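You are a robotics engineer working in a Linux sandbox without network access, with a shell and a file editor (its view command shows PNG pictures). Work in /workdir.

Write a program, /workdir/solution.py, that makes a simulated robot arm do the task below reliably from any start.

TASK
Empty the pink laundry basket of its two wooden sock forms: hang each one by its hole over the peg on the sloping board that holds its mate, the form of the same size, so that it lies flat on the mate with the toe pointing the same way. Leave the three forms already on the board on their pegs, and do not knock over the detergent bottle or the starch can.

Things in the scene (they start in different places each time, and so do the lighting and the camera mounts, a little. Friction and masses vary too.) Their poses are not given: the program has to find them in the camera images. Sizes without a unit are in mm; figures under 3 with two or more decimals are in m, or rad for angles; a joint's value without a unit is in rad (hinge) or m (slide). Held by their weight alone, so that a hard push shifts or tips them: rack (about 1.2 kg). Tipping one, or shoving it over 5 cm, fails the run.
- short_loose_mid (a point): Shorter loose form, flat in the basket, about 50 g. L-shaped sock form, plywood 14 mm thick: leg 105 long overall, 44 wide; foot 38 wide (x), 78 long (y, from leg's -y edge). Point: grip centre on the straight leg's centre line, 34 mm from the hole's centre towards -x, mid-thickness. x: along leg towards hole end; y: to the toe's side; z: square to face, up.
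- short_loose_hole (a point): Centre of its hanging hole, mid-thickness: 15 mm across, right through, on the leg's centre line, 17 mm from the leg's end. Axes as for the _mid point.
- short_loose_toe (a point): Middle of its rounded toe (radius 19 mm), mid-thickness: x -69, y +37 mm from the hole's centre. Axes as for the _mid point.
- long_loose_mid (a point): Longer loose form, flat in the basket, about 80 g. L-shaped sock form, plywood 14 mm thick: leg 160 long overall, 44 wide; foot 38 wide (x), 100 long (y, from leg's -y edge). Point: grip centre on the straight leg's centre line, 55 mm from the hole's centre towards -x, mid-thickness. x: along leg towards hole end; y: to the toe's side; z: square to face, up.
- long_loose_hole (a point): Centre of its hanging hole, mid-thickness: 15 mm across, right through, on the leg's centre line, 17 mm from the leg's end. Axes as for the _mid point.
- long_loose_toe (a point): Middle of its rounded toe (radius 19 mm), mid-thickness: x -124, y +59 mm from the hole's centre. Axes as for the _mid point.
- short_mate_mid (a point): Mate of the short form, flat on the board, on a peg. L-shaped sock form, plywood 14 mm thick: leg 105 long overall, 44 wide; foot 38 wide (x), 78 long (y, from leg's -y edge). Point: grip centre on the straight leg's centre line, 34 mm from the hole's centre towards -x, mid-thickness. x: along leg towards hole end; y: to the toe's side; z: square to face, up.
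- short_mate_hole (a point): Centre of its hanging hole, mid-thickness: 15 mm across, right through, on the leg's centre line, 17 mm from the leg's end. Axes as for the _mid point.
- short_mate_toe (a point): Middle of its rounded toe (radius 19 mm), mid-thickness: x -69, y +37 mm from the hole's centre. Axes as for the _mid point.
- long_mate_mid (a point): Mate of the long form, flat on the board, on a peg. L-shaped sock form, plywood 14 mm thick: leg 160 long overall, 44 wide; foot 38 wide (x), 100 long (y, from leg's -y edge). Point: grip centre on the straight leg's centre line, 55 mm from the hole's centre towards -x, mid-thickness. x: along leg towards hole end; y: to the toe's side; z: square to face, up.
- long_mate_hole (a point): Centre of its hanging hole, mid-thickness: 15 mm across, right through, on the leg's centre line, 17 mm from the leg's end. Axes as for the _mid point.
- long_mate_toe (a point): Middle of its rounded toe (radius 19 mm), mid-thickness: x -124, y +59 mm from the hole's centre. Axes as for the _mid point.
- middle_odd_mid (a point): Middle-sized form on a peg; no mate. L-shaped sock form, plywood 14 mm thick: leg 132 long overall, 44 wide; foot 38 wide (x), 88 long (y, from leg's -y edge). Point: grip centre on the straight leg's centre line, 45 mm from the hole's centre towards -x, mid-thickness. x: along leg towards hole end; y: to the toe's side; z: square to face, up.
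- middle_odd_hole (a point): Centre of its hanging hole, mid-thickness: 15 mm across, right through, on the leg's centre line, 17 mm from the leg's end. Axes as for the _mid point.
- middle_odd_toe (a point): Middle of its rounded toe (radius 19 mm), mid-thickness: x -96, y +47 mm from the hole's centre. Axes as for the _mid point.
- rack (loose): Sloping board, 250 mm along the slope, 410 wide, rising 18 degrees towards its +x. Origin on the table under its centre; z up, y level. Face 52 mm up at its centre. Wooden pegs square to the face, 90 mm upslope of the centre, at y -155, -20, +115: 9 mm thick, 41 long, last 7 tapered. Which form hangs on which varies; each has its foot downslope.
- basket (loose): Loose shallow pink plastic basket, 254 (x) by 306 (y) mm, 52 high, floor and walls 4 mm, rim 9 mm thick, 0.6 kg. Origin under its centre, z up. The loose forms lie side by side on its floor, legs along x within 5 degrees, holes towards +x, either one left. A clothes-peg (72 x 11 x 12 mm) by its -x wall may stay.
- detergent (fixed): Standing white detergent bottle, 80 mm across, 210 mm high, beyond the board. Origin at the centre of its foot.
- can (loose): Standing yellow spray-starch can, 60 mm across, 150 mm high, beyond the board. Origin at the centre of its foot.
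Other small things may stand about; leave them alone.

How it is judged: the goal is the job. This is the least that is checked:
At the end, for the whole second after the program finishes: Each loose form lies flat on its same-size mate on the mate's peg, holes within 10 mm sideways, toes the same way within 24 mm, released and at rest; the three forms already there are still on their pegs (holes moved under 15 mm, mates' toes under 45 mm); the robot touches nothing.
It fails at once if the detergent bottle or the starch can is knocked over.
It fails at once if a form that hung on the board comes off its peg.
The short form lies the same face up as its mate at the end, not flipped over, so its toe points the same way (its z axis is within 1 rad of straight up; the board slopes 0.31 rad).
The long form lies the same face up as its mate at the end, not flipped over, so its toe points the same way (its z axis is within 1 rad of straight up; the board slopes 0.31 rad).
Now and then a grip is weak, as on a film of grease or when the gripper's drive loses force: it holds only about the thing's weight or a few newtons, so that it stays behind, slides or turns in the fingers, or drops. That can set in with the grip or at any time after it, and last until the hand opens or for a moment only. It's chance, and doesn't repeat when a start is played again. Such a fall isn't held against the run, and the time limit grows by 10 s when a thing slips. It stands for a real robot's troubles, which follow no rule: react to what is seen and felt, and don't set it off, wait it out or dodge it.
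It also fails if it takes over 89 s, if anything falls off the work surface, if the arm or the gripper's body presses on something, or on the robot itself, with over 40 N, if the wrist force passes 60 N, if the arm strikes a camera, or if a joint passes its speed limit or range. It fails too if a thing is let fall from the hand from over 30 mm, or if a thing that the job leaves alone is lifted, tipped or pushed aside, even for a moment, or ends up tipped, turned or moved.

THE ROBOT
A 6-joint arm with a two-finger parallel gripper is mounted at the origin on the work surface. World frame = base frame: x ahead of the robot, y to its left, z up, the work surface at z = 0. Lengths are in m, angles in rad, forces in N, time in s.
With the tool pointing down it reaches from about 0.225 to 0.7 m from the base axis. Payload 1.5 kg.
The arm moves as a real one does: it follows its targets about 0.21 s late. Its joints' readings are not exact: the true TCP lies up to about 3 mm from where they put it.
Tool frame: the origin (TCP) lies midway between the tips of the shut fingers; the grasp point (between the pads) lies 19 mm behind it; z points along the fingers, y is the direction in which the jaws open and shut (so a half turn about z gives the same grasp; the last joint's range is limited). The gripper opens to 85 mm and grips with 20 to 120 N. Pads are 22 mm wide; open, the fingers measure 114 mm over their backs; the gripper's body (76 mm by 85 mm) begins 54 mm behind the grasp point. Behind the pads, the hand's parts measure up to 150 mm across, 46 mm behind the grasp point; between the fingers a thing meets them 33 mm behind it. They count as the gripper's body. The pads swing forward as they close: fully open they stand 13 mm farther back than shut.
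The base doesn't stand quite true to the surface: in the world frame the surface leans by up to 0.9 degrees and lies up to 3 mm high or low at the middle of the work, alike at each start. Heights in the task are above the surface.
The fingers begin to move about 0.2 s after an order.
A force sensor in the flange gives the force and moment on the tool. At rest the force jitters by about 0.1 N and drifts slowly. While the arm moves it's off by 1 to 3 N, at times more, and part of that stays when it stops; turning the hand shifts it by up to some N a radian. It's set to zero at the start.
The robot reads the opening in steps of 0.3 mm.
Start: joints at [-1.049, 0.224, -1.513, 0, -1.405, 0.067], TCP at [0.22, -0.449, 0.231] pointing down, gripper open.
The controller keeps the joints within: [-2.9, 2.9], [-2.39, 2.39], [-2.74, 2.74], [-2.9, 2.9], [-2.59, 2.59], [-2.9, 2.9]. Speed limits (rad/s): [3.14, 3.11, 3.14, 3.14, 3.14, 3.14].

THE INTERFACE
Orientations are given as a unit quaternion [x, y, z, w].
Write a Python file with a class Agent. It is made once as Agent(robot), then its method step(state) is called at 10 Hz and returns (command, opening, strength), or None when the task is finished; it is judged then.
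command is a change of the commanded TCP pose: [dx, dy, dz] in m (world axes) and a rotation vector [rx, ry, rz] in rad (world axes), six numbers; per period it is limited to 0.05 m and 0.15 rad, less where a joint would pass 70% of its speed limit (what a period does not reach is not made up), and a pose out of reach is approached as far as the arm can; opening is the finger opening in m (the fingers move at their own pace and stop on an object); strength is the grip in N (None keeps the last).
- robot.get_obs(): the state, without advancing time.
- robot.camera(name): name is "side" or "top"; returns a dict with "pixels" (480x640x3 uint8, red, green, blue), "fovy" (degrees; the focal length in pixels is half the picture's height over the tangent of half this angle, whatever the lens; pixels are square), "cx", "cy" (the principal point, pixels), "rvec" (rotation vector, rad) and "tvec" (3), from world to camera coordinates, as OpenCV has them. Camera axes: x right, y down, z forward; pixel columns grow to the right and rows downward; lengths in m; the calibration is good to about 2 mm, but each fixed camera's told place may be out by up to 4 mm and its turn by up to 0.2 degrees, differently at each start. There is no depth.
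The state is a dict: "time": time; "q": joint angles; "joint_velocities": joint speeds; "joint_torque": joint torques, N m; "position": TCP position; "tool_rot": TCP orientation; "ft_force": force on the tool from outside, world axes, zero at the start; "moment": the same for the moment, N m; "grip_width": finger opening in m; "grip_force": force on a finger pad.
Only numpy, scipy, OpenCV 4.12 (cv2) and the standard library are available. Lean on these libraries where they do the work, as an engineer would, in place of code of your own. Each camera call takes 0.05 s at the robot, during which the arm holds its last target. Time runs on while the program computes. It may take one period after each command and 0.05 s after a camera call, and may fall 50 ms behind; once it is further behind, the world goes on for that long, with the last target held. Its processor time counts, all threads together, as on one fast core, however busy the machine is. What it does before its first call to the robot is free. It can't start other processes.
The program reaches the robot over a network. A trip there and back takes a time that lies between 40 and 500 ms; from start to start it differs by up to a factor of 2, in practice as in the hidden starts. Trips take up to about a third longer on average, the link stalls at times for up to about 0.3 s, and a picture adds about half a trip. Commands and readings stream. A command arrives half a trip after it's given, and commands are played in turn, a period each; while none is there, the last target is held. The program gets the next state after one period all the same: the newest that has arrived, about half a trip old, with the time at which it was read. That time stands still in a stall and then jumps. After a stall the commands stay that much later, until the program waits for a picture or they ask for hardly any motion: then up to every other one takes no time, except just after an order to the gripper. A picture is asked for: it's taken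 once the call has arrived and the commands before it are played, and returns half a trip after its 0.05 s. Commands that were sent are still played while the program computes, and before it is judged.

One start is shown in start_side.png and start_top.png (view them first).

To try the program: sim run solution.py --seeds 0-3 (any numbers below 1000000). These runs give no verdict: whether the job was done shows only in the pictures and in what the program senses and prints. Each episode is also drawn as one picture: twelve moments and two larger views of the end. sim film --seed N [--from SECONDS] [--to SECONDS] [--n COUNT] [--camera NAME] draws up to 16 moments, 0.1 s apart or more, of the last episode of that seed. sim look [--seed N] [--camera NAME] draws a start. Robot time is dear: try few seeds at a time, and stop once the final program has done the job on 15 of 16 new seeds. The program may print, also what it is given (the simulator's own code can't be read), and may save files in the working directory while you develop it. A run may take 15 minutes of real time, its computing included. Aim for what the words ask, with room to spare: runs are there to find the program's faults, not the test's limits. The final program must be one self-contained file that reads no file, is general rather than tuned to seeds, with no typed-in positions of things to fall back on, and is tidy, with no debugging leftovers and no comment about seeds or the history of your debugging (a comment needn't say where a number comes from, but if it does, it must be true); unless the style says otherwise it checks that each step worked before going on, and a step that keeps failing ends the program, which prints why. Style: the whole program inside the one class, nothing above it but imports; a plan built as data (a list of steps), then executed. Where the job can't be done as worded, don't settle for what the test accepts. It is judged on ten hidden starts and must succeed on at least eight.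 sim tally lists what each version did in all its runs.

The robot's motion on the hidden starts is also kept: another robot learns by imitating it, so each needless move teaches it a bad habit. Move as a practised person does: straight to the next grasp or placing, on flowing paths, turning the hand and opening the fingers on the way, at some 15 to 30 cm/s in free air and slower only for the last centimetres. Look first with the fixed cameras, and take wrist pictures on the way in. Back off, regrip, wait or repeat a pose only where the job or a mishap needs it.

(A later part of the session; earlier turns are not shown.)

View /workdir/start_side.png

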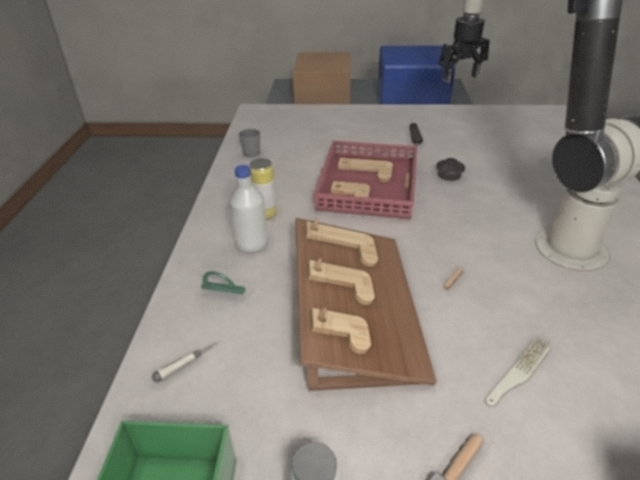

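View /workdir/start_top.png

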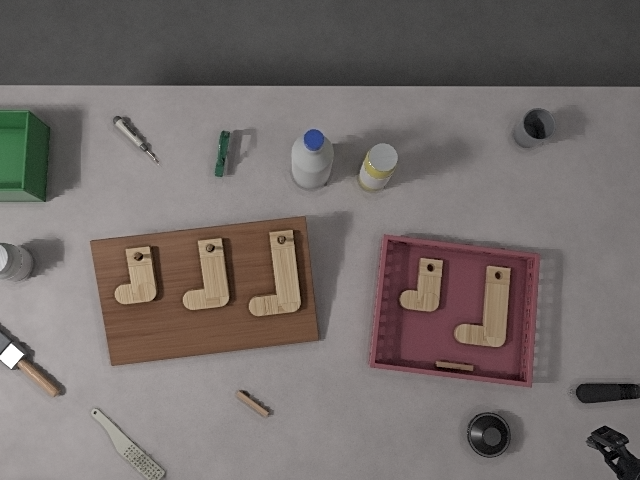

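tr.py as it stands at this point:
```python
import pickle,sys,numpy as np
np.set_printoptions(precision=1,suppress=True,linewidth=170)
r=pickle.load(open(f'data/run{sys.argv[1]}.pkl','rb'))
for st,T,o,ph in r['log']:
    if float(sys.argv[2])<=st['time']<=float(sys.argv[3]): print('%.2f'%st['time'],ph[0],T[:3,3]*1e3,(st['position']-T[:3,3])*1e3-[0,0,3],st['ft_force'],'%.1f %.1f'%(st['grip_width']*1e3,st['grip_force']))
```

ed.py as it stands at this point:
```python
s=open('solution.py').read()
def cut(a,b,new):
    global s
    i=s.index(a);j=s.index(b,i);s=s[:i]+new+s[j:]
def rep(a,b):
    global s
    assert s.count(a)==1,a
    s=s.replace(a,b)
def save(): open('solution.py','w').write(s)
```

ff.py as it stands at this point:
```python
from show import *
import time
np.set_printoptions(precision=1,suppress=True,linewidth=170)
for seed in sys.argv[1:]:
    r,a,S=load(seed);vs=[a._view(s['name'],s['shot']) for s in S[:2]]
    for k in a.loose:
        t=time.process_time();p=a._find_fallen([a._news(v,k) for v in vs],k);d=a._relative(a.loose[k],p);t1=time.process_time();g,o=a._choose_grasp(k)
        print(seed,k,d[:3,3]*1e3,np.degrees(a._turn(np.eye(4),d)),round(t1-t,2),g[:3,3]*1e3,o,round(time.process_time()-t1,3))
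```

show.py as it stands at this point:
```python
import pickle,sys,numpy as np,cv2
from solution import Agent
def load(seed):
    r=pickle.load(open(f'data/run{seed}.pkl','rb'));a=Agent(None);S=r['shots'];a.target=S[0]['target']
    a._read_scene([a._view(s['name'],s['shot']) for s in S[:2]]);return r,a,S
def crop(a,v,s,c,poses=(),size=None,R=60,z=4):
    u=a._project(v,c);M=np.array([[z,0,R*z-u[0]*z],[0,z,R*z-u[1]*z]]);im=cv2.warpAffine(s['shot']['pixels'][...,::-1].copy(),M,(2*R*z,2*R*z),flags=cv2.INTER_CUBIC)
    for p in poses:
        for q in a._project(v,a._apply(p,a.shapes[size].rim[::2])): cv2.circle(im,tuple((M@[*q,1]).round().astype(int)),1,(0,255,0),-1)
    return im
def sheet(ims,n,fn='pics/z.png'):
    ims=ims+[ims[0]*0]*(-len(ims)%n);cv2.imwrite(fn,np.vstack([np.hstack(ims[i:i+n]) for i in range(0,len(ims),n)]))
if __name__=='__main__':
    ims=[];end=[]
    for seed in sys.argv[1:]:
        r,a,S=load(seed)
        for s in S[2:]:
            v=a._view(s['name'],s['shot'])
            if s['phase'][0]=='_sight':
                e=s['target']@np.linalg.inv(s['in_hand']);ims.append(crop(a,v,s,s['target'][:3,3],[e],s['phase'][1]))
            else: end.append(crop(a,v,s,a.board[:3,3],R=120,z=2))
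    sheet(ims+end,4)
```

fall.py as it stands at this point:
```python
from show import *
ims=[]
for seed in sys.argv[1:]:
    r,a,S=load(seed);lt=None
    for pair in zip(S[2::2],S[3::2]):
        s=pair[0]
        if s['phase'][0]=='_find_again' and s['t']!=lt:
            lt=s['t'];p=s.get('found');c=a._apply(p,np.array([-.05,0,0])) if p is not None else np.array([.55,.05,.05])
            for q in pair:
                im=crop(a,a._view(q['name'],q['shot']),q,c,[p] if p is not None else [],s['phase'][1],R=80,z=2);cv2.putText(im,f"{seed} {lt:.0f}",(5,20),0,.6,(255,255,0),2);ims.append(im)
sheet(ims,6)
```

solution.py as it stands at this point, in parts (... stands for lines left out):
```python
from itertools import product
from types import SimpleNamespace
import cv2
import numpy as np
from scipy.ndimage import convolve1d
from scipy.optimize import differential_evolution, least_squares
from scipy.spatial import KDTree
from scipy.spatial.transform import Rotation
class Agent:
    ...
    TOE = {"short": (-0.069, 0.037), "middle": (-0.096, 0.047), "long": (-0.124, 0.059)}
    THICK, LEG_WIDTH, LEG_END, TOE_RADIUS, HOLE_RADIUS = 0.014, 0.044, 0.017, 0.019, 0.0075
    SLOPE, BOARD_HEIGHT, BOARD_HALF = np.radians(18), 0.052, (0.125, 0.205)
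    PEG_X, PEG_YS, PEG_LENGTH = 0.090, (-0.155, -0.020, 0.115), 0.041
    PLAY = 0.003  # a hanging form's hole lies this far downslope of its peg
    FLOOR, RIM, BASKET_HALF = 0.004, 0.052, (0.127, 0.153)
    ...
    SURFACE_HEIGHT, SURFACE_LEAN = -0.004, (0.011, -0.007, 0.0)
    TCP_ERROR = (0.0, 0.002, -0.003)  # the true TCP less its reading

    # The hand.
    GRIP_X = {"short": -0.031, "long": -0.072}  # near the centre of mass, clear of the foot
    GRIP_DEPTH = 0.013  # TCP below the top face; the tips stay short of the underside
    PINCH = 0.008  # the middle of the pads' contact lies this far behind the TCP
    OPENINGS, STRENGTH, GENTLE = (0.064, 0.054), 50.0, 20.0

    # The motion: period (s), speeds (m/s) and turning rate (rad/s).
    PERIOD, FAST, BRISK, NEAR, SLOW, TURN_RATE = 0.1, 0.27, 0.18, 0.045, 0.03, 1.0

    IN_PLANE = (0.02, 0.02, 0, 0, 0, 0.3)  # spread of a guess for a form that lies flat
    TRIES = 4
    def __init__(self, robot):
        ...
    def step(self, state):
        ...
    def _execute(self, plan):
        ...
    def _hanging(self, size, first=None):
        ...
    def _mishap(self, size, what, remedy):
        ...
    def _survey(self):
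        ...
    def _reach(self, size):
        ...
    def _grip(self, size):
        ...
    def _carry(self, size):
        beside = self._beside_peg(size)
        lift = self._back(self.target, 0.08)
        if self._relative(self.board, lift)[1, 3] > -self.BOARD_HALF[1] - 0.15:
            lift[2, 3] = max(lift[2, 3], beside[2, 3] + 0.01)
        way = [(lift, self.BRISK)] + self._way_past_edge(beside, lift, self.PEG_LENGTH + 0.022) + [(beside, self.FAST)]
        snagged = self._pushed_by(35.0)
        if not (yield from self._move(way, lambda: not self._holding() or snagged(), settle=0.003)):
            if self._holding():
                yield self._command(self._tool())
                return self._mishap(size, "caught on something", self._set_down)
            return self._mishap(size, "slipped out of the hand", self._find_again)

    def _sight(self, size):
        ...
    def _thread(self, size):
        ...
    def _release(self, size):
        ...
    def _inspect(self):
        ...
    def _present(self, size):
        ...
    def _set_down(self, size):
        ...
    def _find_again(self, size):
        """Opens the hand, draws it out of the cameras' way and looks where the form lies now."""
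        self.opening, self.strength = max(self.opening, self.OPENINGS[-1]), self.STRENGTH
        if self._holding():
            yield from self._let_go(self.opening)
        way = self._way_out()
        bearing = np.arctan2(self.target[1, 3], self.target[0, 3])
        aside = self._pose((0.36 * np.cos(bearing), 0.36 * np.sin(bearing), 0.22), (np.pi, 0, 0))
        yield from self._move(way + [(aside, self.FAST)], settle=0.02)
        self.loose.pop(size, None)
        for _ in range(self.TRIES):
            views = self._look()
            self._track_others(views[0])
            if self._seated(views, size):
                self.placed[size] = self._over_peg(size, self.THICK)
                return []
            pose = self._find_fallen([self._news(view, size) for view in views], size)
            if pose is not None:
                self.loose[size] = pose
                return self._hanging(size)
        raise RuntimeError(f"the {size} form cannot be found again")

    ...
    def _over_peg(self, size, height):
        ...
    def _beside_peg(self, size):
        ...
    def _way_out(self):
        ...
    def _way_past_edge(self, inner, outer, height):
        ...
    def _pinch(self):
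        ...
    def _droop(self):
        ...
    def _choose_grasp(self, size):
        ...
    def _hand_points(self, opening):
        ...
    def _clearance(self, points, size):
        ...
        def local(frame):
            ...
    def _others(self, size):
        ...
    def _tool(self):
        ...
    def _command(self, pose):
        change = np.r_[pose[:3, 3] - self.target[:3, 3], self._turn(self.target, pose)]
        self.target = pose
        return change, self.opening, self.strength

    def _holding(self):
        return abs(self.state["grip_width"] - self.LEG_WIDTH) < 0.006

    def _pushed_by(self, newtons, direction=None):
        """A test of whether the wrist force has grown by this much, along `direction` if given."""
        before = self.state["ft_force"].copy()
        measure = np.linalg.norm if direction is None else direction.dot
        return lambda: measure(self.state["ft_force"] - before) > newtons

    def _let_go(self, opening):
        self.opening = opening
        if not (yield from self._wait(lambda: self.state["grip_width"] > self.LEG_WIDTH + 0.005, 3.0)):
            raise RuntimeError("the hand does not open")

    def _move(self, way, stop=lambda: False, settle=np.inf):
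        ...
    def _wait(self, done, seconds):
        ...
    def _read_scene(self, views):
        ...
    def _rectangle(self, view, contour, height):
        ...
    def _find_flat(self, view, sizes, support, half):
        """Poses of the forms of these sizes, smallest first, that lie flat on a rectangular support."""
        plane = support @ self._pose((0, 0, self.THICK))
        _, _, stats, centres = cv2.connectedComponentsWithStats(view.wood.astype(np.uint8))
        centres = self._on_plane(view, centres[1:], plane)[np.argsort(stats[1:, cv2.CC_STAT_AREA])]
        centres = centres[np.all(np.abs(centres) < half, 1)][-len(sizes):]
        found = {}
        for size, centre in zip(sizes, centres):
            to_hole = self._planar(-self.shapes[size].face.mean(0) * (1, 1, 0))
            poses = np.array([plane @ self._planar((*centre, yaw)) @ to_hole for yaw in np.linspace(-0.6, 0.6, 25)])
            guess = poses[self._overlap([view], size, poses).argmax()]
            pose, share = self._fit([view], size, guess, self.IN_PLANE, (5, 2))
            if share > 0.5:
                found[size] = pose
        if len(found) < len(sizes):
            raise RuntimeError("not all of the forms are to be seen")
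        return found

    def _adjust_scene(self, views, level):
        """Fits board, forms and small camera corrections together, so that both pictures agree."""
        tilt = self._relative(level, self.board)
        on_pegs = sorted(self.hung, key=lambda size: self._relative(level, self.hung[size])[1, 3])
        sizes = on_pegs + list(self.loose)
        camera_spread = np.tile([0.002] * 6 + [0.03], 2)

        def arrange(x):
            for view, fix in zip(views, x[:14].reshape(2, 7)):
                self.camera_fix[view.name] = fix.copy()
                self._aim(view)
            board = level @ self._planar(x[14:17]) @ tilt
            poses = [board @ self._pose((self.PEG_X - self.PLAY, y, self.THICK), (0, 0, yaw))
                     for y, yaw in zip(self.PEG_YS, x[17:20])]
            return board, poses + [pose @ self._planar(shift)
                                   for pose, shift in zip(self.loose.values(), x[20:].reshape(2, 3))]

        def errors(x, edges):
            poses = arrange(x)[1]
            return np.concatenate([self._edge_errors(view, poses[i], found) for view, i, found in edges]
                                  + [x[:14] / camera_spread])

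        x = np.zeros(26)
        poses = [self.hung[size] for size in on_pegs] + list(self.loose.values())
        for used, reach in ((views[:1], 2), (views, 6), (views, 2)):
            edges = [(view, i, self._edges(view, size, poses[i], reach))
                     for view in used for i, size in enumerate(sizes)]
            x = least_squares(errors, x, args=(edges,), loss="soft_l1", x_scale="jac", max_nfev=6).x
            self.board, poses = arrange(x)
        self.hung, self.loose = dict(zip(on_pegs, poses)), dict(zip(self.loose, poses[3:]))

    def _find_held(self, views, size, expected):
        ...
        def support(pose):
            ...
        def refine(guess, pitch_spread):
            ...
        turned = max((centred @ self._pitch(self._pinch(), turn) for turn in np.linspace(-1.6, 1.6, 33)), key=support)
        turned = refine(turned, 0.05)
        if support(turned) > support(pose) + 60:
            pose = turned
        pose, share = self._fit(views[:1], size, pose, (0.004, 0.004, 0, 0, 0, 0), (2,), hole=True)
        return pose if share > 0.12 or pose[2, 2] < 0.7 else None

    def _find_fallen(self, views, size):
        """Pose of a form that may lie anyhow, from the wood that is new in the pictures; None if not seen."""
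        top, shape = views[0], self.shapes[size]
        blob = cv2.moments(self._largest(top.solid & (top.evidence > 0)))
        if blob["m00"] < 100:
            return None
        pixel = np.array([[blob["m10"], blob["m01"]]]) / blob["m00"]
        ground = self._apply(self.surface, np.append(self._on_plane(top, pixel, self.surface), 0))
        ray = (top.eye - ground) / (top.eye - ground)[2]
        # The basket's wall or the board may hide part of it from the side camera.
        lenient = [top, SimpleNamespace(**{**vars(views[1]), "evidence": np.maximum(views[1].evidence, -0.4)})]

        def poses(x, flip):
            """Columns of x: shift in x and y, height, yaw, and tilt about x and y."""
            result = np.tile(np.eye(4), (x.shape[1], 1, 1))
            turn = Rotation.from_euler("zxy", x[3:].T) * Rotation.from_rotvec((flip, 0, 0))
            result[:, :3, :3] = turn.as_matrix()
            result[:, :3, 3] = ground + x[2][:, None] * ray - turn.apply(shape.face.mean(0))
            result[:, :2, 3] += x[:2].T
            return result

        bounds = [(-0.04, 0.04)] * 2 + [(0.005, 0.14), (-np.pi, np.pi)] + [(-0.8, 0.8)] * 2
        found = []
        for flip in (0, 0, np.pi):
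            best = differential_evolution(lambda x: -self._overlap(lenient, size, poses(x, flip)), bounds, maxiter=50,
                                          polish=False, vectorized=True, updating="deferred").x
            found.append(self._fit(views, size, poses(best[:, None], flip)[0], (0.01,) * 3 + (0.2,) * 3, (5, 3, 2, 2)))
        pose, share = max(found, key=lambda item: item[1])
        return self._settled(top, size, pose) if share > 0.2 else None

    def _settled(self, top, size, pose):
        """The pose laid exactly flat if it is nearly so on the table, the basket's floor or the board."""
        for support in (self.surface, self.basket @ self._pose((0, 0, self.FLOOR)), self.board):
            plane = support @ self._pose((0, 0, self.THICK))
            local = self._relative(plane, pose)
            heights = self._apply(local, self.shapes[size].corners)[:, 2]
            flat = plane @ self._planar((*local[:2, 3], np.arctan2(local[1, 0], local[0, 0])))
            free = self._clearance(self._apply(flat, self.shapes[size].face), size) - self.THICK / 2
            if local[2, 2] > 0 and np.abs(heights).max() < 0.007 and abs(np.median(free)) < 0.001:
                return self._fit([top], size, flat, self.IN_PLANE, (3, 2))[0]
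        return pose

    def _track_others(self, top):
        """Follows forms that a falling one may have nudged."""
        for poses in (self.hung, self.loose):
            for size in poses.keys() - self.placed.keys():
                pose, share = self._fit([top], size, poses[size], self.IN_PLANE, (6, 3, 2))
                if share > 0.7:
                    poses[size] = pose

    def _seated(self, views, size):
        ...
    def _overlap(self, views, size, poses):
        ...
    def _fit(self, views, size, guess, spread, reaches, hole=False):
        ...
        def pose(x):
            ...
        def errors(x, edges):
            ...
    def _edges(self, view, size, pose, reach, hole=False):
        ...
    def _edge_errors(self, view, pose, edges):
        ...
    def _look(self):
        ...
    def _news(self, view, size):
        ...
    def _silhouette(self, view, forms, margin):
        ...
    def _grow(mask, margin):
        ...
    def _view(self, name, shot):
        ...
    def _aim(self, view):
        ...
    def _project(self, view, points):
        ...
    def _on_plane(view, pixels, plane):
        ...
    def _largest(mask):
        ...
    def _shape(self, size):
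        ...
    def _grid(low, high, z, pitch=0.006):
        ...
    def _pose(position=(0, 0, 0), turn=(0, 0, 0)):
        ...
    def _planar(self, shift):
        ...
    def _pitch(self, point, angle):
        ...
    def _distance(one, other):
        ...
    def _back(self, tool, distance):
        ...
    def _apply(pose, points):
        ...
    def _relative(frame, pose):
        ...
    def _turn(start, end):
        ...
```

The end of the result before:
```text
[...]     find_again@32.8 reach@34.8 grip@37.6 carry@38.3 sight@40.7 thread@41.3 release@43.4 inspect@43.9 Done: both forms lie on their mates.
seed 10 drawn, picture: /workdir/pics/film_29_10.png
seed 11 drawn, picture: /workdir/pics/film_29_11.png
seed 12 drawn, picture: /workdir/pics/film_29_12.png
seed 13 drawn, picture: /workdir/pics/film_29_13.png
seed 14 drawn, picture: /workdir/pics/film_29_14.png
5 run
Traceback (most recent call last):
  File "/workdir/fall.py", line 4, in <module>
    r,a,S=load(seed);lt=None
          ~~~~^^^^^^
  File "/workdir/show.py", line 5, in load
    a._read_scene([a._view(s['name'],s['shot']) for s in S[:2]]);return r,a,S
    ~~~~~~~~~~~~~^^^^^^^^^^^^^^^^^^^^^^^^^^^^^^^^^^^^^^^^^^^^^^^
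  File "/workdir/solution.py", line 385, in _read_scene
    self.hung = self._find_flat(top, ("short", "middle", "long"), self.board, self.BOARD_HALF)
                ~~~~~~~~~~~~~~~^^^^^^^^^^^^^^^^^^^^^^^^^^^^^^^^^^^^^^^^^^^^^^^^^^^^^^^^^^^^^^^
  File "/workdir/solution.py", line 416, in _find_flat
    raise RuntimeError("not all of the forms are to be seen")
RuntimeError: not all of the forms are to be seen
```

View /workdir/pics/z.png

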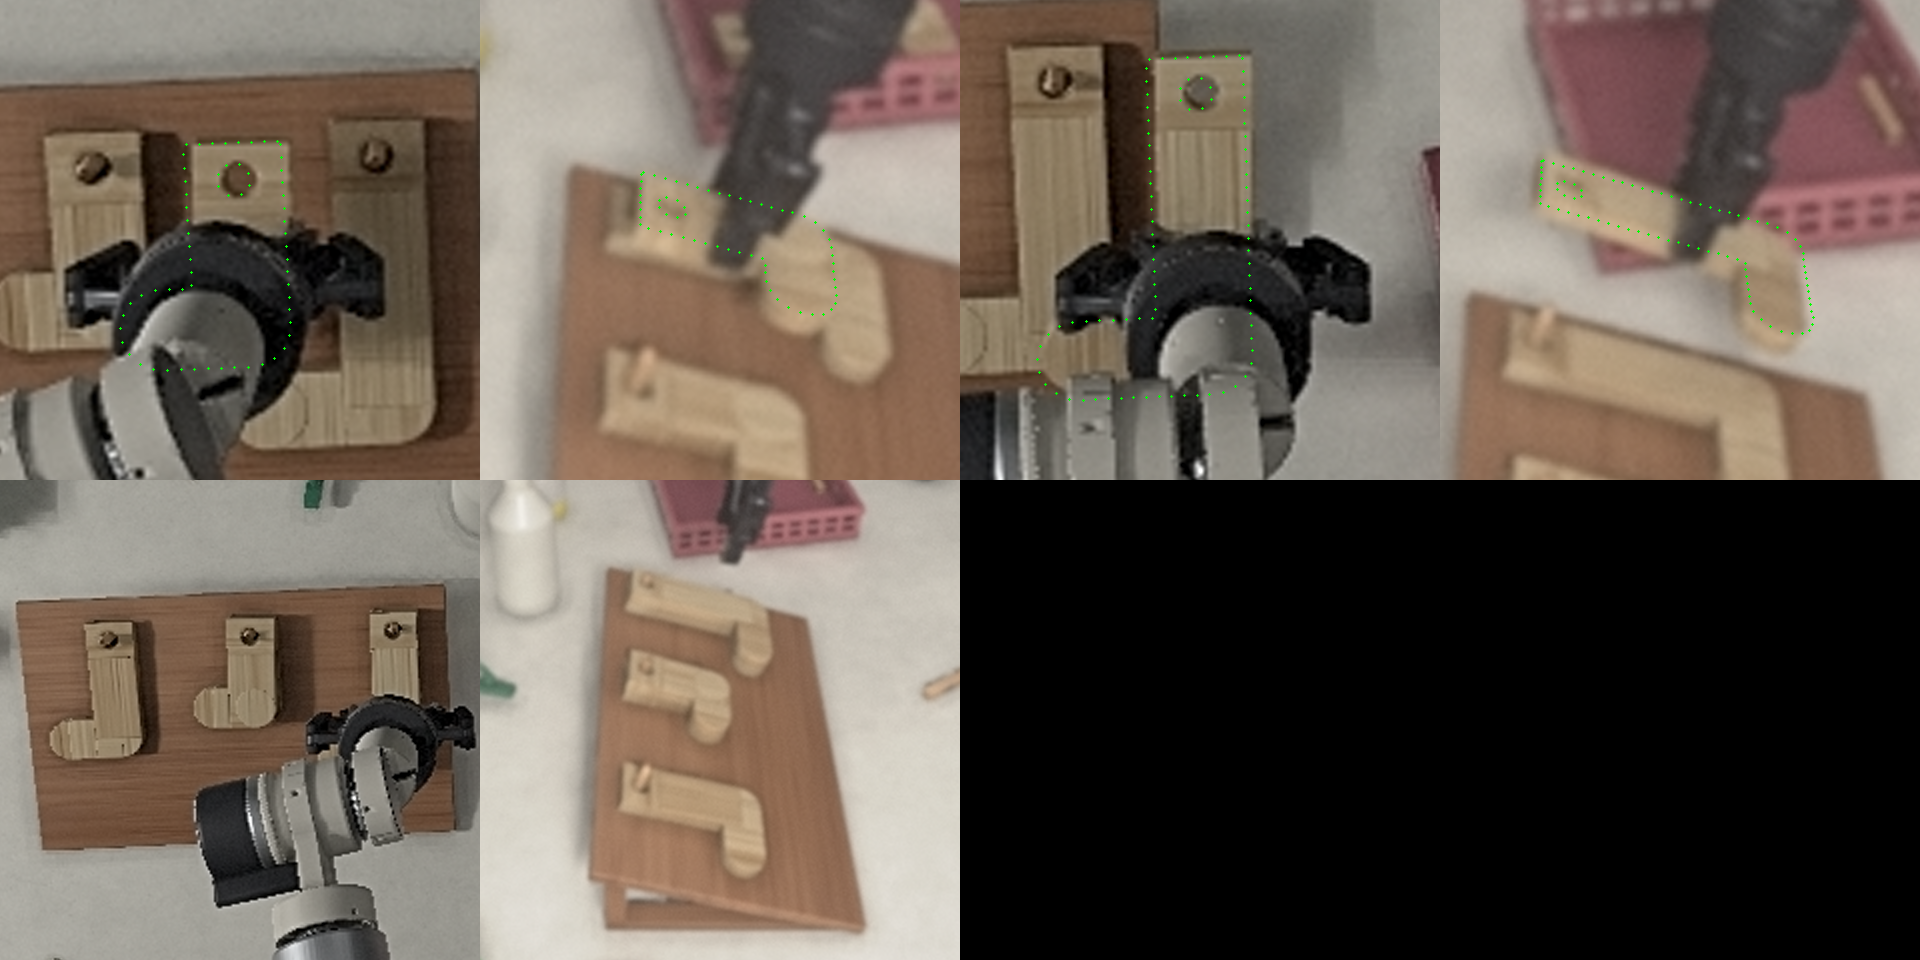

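```bash
cd /workdir; sed -i "s/S=r\['shots'\];a.target/S=r['shots'];S=S[sum(q['phase'][0]=='_survey' for q in S)-2:];a.target/" show.py; python3 fall.py 10 11 12 13 14; python3 - <<'E'
from show import *
r=pickle.load(open('data/run13.pkl','rb'));a=Agent(None);ims=[]
for s in r['shots'][:2]:
    v=a._view(s['name'],s['shot']);ims+=[s['shot']['pixels'][...,::-1].copy(),np.dstack([v.evidence*100+120]*3).astype(np.uint8)]
sheet(ims,2,'pics/y.png')
E
python3 tr.py 11 12.6 14.3;python3 tr.py 11 25.2 26.2
```

View /workdir/pics/z.png

View /workdir/pics/y.png

```text
12.68 _reach [301.1  62.9   6.8] [ 1.5 -3.4 11.1] [ 0.2 -1.  -0.3] 63.8 0.0
12.78 _reach [301.1  62.9   6.8] [ 0.9 -2.9  7.2] [ 0.1 -0.6  0.6] 63.8 0.0
12.89 _grip [301.1  62.9   6.8] [ 0.4 -2.6  3.7] [0.1 0.1 0.9] 63.8 0.0
12.97 _grip [301.1  62.9   6.8] [ 0.2 -2.4  2.2] [0.2 0.2 0.1] 63.8 0.0
13.09 _grip [301.1  62.9   6.8] [ 0.1 -2.3  1.1] [0.2 0.4 0.8] 63.8 0.0
13.11 _grip [301.1  62.9   6.8] [ 0.1 -2.3  1.1] [0.2 0.4 0.9] 63.8 0.0
13.28 _grip [301.1  62.9   6.8] [ 0.2 -2.2  0.7] [-0.1  0.3  0.6] 55.9 0.0
13.39 _carry [301.3  62.8   9.1] [ 0.3 -2.2 -1.3] [-1.5 -0.8 35.5] 42.3 46.5
13.49 _carry [301.8  62.7  15.8] [-0.3 -2.  -8.1] [-1.5 -1.  34.2] 42.3 46.8
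13.59 _carry [302.7  62.4  27. ] [ -1.1  -1.7 -19.3] [-1.8 -0.9 34.3] 42.3 46.8
13.69 _carry [303.9  61.9  42.7] [ -2.4  -1.2 -35. ] [-1.7 -1.1 34.2] 42.3 46.8
13.78 _carry [305.4  61.4  60.7] [ -3.8  -0.7 -52.9] [-1.5 -0.7 33.8] 42.3 46.8
13.89 _carry [300.3  62.5   9.1] [ 0. -2. -0.] [ 0.7 -0.1 -1. ] 42.0 50.4
13.98 _set_down [300.3  62.5  11.3] [-3.1 -2.3  3.1] [ 0.  -0.3 -1.4] 42.0 50.4
14.06 _set_down [300.3  62.5  18.1] [-2.3 -1.7  5.2] [-0.5 -0.2 -0.3] 42.0 50.4
14.19 _set_down [299.7  60.2  28.6] [ 2.1  1.9 12.6] [-0.2 -0.3  2. ] 42.0 50.4
14.28 _set_down [297.9  52.5  42. ] [ 7.7  9.9 -4.1] [-0.5  0.7  0.9] 42.0 50.4
25.27 _reach [ 554.6 -370.     2.9] [ 1.2 -2.9 25.4] [ 1.3 -1.1  0.7] 54.1 0.0
25.37 _reach [ 554.6 -369.9    1.3] [ 0.7 -2.7 20.2] [ 0.5 -0.1  0.1] 54.1 0.0
25.48 _reach [ 554.6 -369.9    0.8] [ 0.6 -2.7 14.3] [ 1.2 -0.3  0.6] 54.1 0.0
25.57 _reach [ 554.6 -369.9    0.8] [ 0.5 -2.6 10.3] [1.2 0.2 1.1] 54.1 0.0
25.69 _reach [ 555.1 -370.6   13.8] [ 0.  -1.9 -5. ] [-1.2  2.6 20.9] 54.1 9.5
25.77 _find_again [ 555.1 -370.6   16.1] [ 0.3 -2.  -7.3] [-2.3  3.5 24. ] 54.1 11.1
25.89 _find_again [ 555.  -370.7   22.8] [  0.8  -2.3 -14.3] [-2.8  3.4 28.5] 54.1 13.6
25.98 _find_again [ 554.9 -370.8   34.1] [  0.9  -2.2 -25.5] [-2.8  3.4 28.4] 54.1 13.5
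26.07 _find_again [ 554.8 -371.    49.8] [  0.9  -1.9 -40.9] [ 0.3  1.2 14.3] 54.1 6.5
26.17 _find_again [ 553.2 -370.2   67.3] [  1.6  -2.2 -57.4] [1.4 0.2 1. ] 54.1 0.0
```

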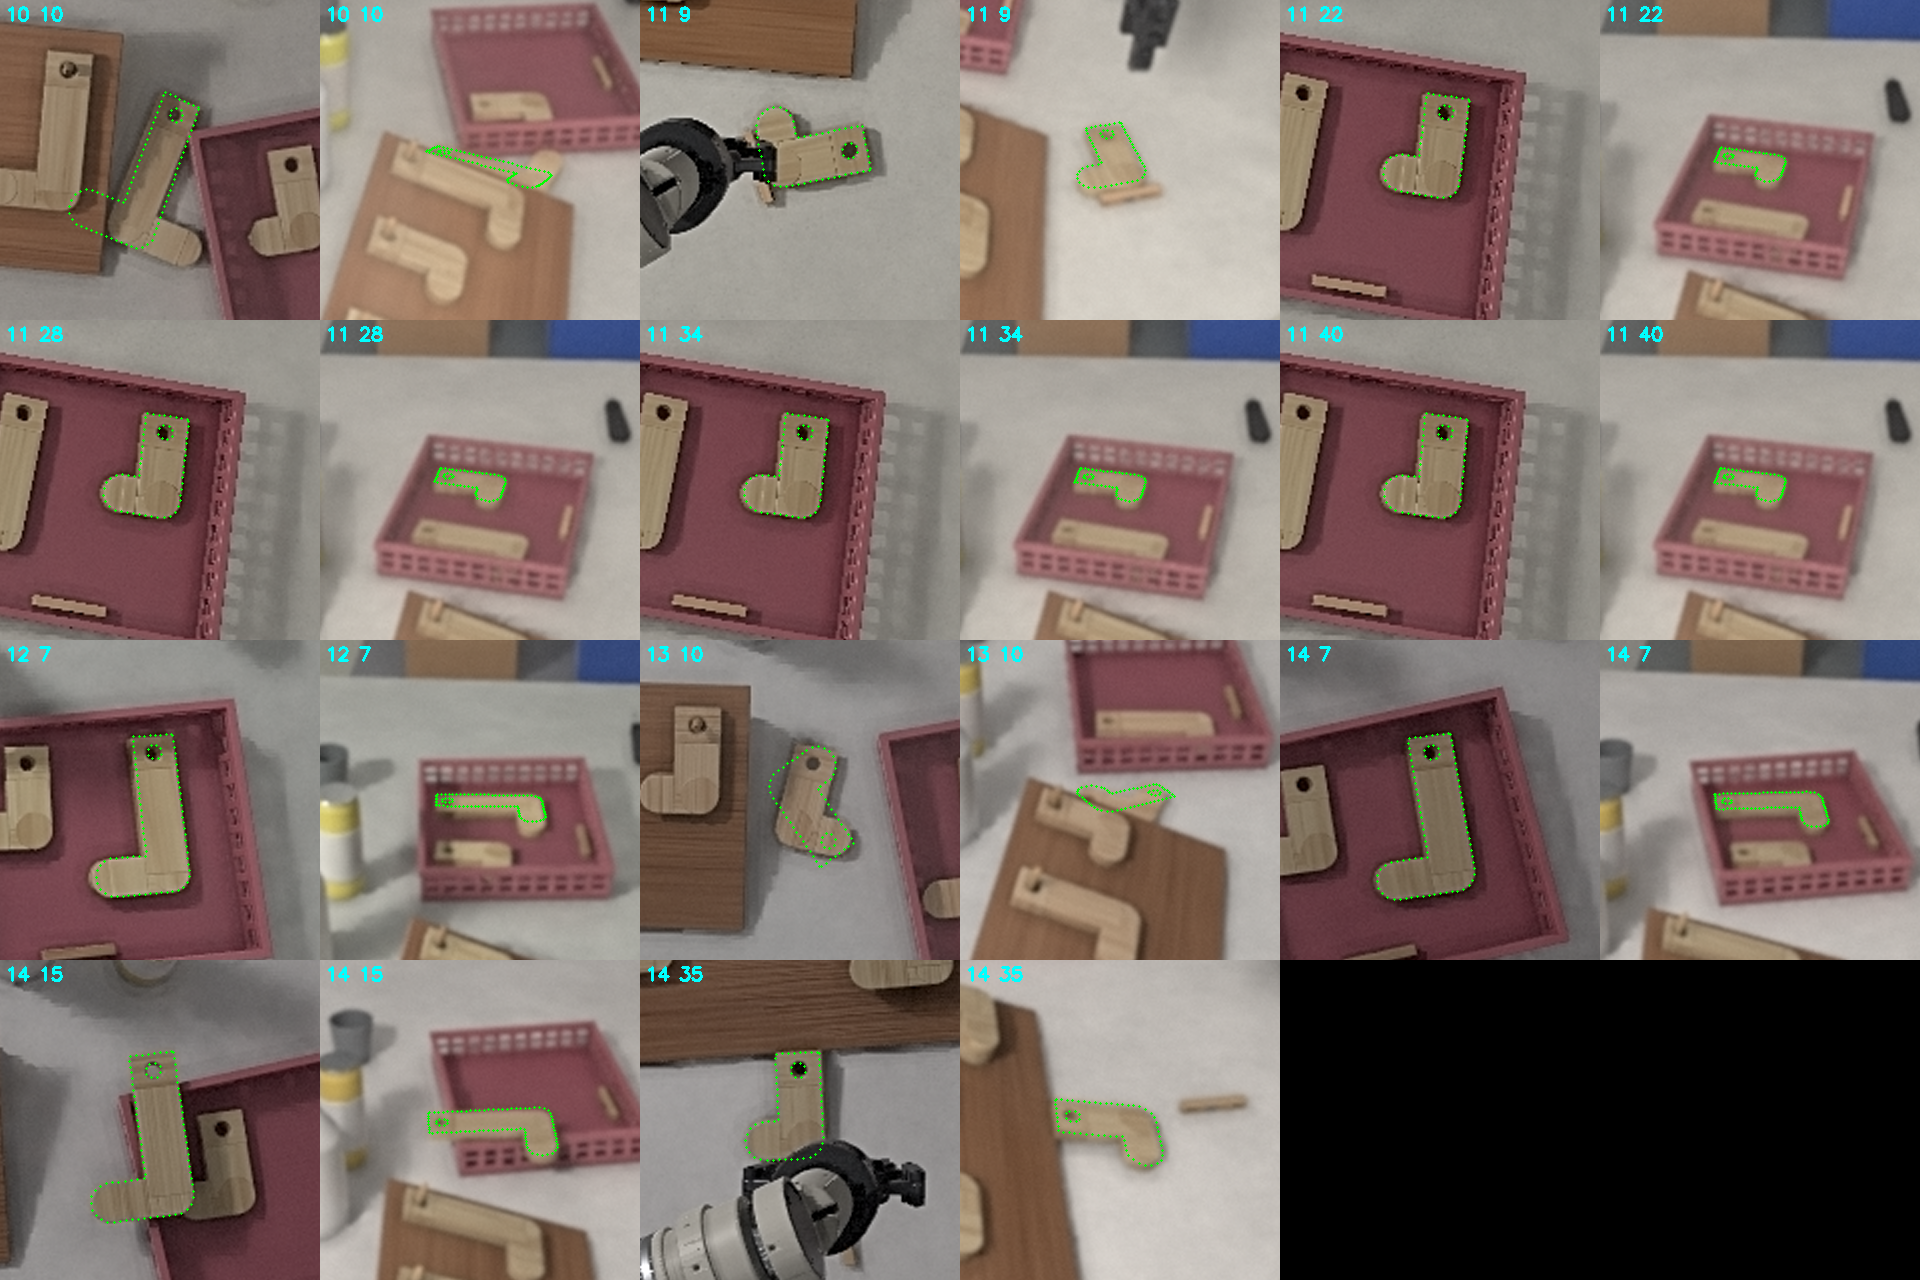

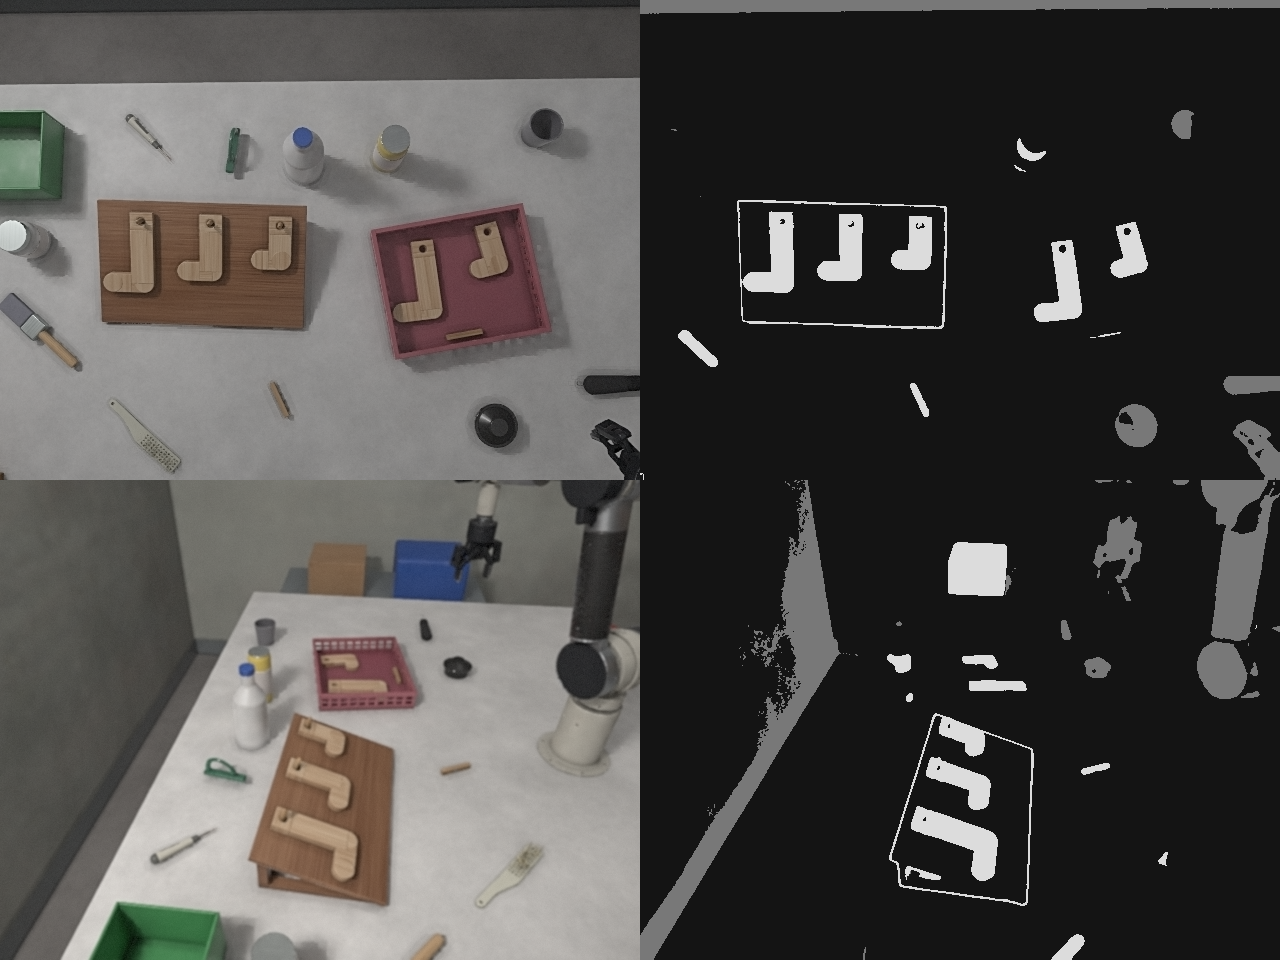

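```bash
cd /workdir; python3 - <<'E'
from ed import *
rep("cv2.connectedComponentsWithStats(view.wood.astype","cv2.connectedComponentsWithStats(view.solid.astype")
cut("            to_hole =","            if share > 0.5","            pose, share = self._match_flat(view, size, plane, centre, np.linspace(-0.6, 0.6, 19))\n")
rep('''    def _adjust_scene''','''    def _match_flat(self, view, size, plane, centre, yaws):
        """Fits a form with its top face in a plane and its middle near `centre`, from the best of these yaws."""
        to_hole = self._planar(-self.shapes[size].face.mean(0) * (1, 1, 0))
        turns = np.array([self._planar((0, 0, yaw)) @ to_hole for yaw in yaws])
        shifts = product(np.linspace(-0.014, 0.014, 5), repeat=2)
        poses = np.vstack([plane @ self._planar((*(centre + shift), 0)) @ turns for shift in shifts])
        return self._fit([view], size, poses[self._overlap([view], size, poses).argmax()], self.IN_PLANE, (5, 2))

    def _adjust_scene''')
cut("    def _find_fallen","        ground =",'''    def _find_fallen(self, views, size):
        """Pose of a form that may lie anyhow, from the wood that is new in the pictures; None if not seen."""
        top = views[0]
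        new = top.solid & (top.evidence > 0)
        if new.sum() < 100:
            return None
        blob = cv2.moments(self._largest(new))
        pixel = np.array([[blob["m10"], blob["m01"]]]) / blob["m00"]

        # Mostly it lies flat on the table, the basket's floor or the board, resting on nothing else.
        flat, guesses = [], []
        supports = self.surface, self.basket @ self._pose((0, 0, self.FLOOR)), self.board
        for support, face in product(supports, (self._pose((0, 0, self.THICK)), self._pose(turn=(np.pi, 0, 0)))):
            plane = support @ face
            centre = self._on_plane(top, pixel, plane)[0]
            if abs(self._clearance(self._apply(support, np.c_[self._on_plane(top, pixel, support), [0]]), size)) > 0.001:
                continue
            pose, share = self._match_flat(top, size, plane, centre, np.linspace(-np.pi, np.pi, 48, endpoint=False))
            under = self._clearance(self._apply(pose, self.shapes[size].face), size) - self.THICK / 2
            guesses.append(pose)
            if share > 0.5 and np.mean(np.abs(under) < 0.001) > 0.95:
                flat.append((pose, share))
        found = flat or [self._fit(views, size, guess, (0.01,) * 3 + (0.2,) * 3, (6, 4, 2, 2))
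                         for guess in guesses + self._guess_tilted(views, size, pixel)]
        pose, share = max(found, key=lambda item: item[1])
        return pose if share > 0.2 else None

    def _guess_tilted(self, views, size, pixel):
        """Rough poses, either face up, that cover the wood in both views, near a pixel of the top one."""
        top, shape = views[0], self.shapes[size]
''')
cut("        found = []\n        for flip","    def _track_others",'''        guesses = []
        for flip in (0, 0, np.pi):
            best = differential_evolution(lambda x: -self._overlap(lenient, size, poses(x, flip)), bounds, maxiter=50,
                                          polish=False, vectorized=True, updating="deferred").x
            guesses.append(poses(best[:, None], flip)[0])
        return guesses

''')
rep('''            plane = support @ face
            centre = self._on_plane(top, pixel, plane)[0]
            if abs(self._clearance(self._apply(support, np.c_[self._on_plane(top, pixel, support), [0]]), size)) > 0.001:
                continue
''','''            spot = self._apply(support, np.c_[self._on_plane(top, pixel, support), [0]])
            if abs(self._clearance(spot, size)[0]) > 0.001:
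                continue
            plane = support @ face
            centre = self._on_plane(top, pixel, plane)[0]
''')
rep("snagged = self._pushed_by(35.0)","snagged = self._pushed_by(15.0, -self.board[:3, 1])")
cut("    def _pushed_by","    def _let_go",'''    def _pushed_by(self, newtons, direction):
        """A test of whether the wrist force has grown by this much along a direction."""
        before = self.state["ft_force"] @ direction
        return lambda: self.state["ft_force"] @ direction - before > newtons

''')
rep("bearing = np.arctan2(self.target[1, 3], self.target[0, 3])","bearing = np.arctan2(self.basket[1, 3], self.basket[0, 3])")
rep("0.36 * np.cos(bearing), 0.36 * np.sin(bearing), 0.22","0.37 * np.cos(bearing), 0.37 * np.sin(bearing), 0.19")
rep("(0.064, 0.054)","(0.064, 0.056)")
save()
E
cat > refall.py <<'E'
from show import *
import time
ims=[]
for seed in sys.argv[1:]:
    r,a,S=load(seed);lt=None;last=None
    for pair in zip(S[2::2],S[3::2]):
        s=pair[0];k=s['phase'][-1]
        if last and last!=k and last in a.loose: a.placed[last]=a._over_peg(last,a.THICK);del a.loose[last]
        last=k
        if s['phase'][0]=='_find_again' and s['t']!=lt:
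            lt=s['t'];a.target=s['target'];vs=[a._view(q['name'],q['shot']) for q in pair];t=time.process_time();a._track_others(vs[0])
            p=a._find_fallen([a._news(v,k) for v in vs],k);a.loose[k]=p
            try: g,o=a._choose_grasp(k);g=(g[:3,3].round(3),o)
            except Exception as e: g=e
            print(seed,round(lt),k,a._seated(vs,k),a._relative(a.surface,p)[2].round(3),g,round(time.process_time()-t,2))
            for q,v in zip(pair,vs):
                im=crop(a,v,q,a._apply(p,np.array([-.05,0,0])),[p],k,R=80,z=2);cv2.putText(im,f"{seed} {lt:.0f}",(5,20),0,.6,(255,255,0),2);ims.append(im)
sheet(ims,6)
E
export OPENBLAS_NUM_THREADS=1; python3 refall.py 3 5 10 11 12 13 14; python3 ff.py 0 1 4 6 7 8 12 13
mkdir -p looks; for i in $(seq 100 135); do for c in top side; do f=$(sim look --seed $i --camera $c | awk '{print $2}'); cp $f looks/${c}_$i.png; done; done; python3 -c "
import cv2;print(cv2.imread('looks/top_100.png').shape)"
```

```text
3 17 short False [ 0.    -0.     1.     0.018] (array([-0.031,  0.   , -0.013]), 0.064) 0.1
5 18 long False [ 0.    -0.     1.     0.018] (array([-0.072,  0.   , -0.013]), 0.064) 0.13
5 25 long False [0.    0.    1.    0.018] (array([-0.072,  0.   , -0.013]), 0.064) 0.11
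10 10 long False [-0.043  0.554  0.831  0.024] the long form lies where the fingers have no room to grip it 0.96
11 9 short False [ 0.    -0.     1.     0.014] (array([-0.031,  0.   , -0.013]), 0.064) 0.09
11 22 short False [-0.    -0.     1.     0.018] (array([-0.031,  0.   , -0.013]), 0.056) 0.1
11 28 short False [-0.    -0.     1.     0.018] (array([-0.031,  0.   , -0.013]), 0.056) 0.1
11 34 short False [-0.     0.     1.     0.018] (array([-0.031,  0.   , -0.013]), 0.056) 0.1
11 40 short False [0.    0.    1.    0.018] (array([-0.031,  0.   , -0.013]), 0.056) 0.1
12 7 long False [0.    0.    1.    0.018] (array([-0.072,  0.   , -0.013]), 0.064) 0.13
13 10 short False [-0.058  0.409  0.911  0.022] the short form lies where the fingers have no room to grip it 0.59
14 7 long False [-0.     0.     1.     0.018] (array([-0.072,  0.   , -0.013]), 0.064) 0.11
14 15 long False [-0.028 -0.031  0.999  0.063] (array([-0.072,  0.   , -0.013]), 0.064) 0.61
14 35 short False [-0.     0.     1.     0.014] (array([-0.031,  0.   , -0.013]), 0.064) 0.07
0 short [-0.1 -0.1  0. ] [-0.   0.  -0.1] 0.06 [-31.   0. -13.] 0.064 0.003
0 long [ 0.1 -0.2  0. ] [ 0.  0. -0.] 0.08 [-72.   0. -13.] 0.064 0.003
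1 short [-0.1 -0.   0. ] [ 0. -0. -0.] 0.05 [-31.   0. -13.] 0.064 0.003
1 long [ 0.  -0.2 -0. ] [-0.  -0.  -0.1] 0.07 [-72.   0. -13.] 0.064 0.003
4 short [-0.2 -0.1  0. ] [ 0.   0.  -0.1] 0.05 [-31.   0. -13.] 0.064 0.003
4 long [-0.  -0.1 -0. ] [-0.  -0.  -0.1] 0.07 [-72.   0. -13.] 0.064 0.003
6 short [ 0.  -0.2  0. ] [-0.  -0.  -0.1] 0.05 [-31.   0. -13.] 0.064 0.003
6 long [-0.1 -0.2  0. ] [-0.  -0.  -0.1] 0.07 [-72.   0. -13.] 0.064 0.003
7 short [ 0.1 -0.2  0. ] [ 0.   0.  -0.1] 0.05 [-31.   0. -13.] 0.064 0.003
7 long [ 0.  -0.2  0. ] [ 0. -0. -0.] 0.07 [-72.   0. -13.] 0.064 0.003
8 short [-0.1 -0.2  0. ] [ 0.  -0.  -0.1] 0.05 [-31.   0. -13.] 0.064 0.003
8 long [-0.1 -0.2  0. ] [-0.  -0.  -0.1] 0.07 [-72.   0. -13.] 0.064 0.003
12 short [-0.1 -0.3  0. ] [ 0.   0.  -0.2] 0.05 [-31.   0. -13.] 0.064 0.003
12 long [-0.1 -0.1  0. ] [-0.  -0.  -0.2] 0.08 [-72.   0. -13.] 0.064 0.003
13 short [-0. -0.  0.] [-0. -0.  0.] 0.05 [-31.   0. -13.] 0.064 0.003
13 long [-0.1 -0.1  0. ] [ 0.   0.  -0.1] 0.07 [-72.   0. -13.] 0.064 0.003
(480, 640, 3)
```

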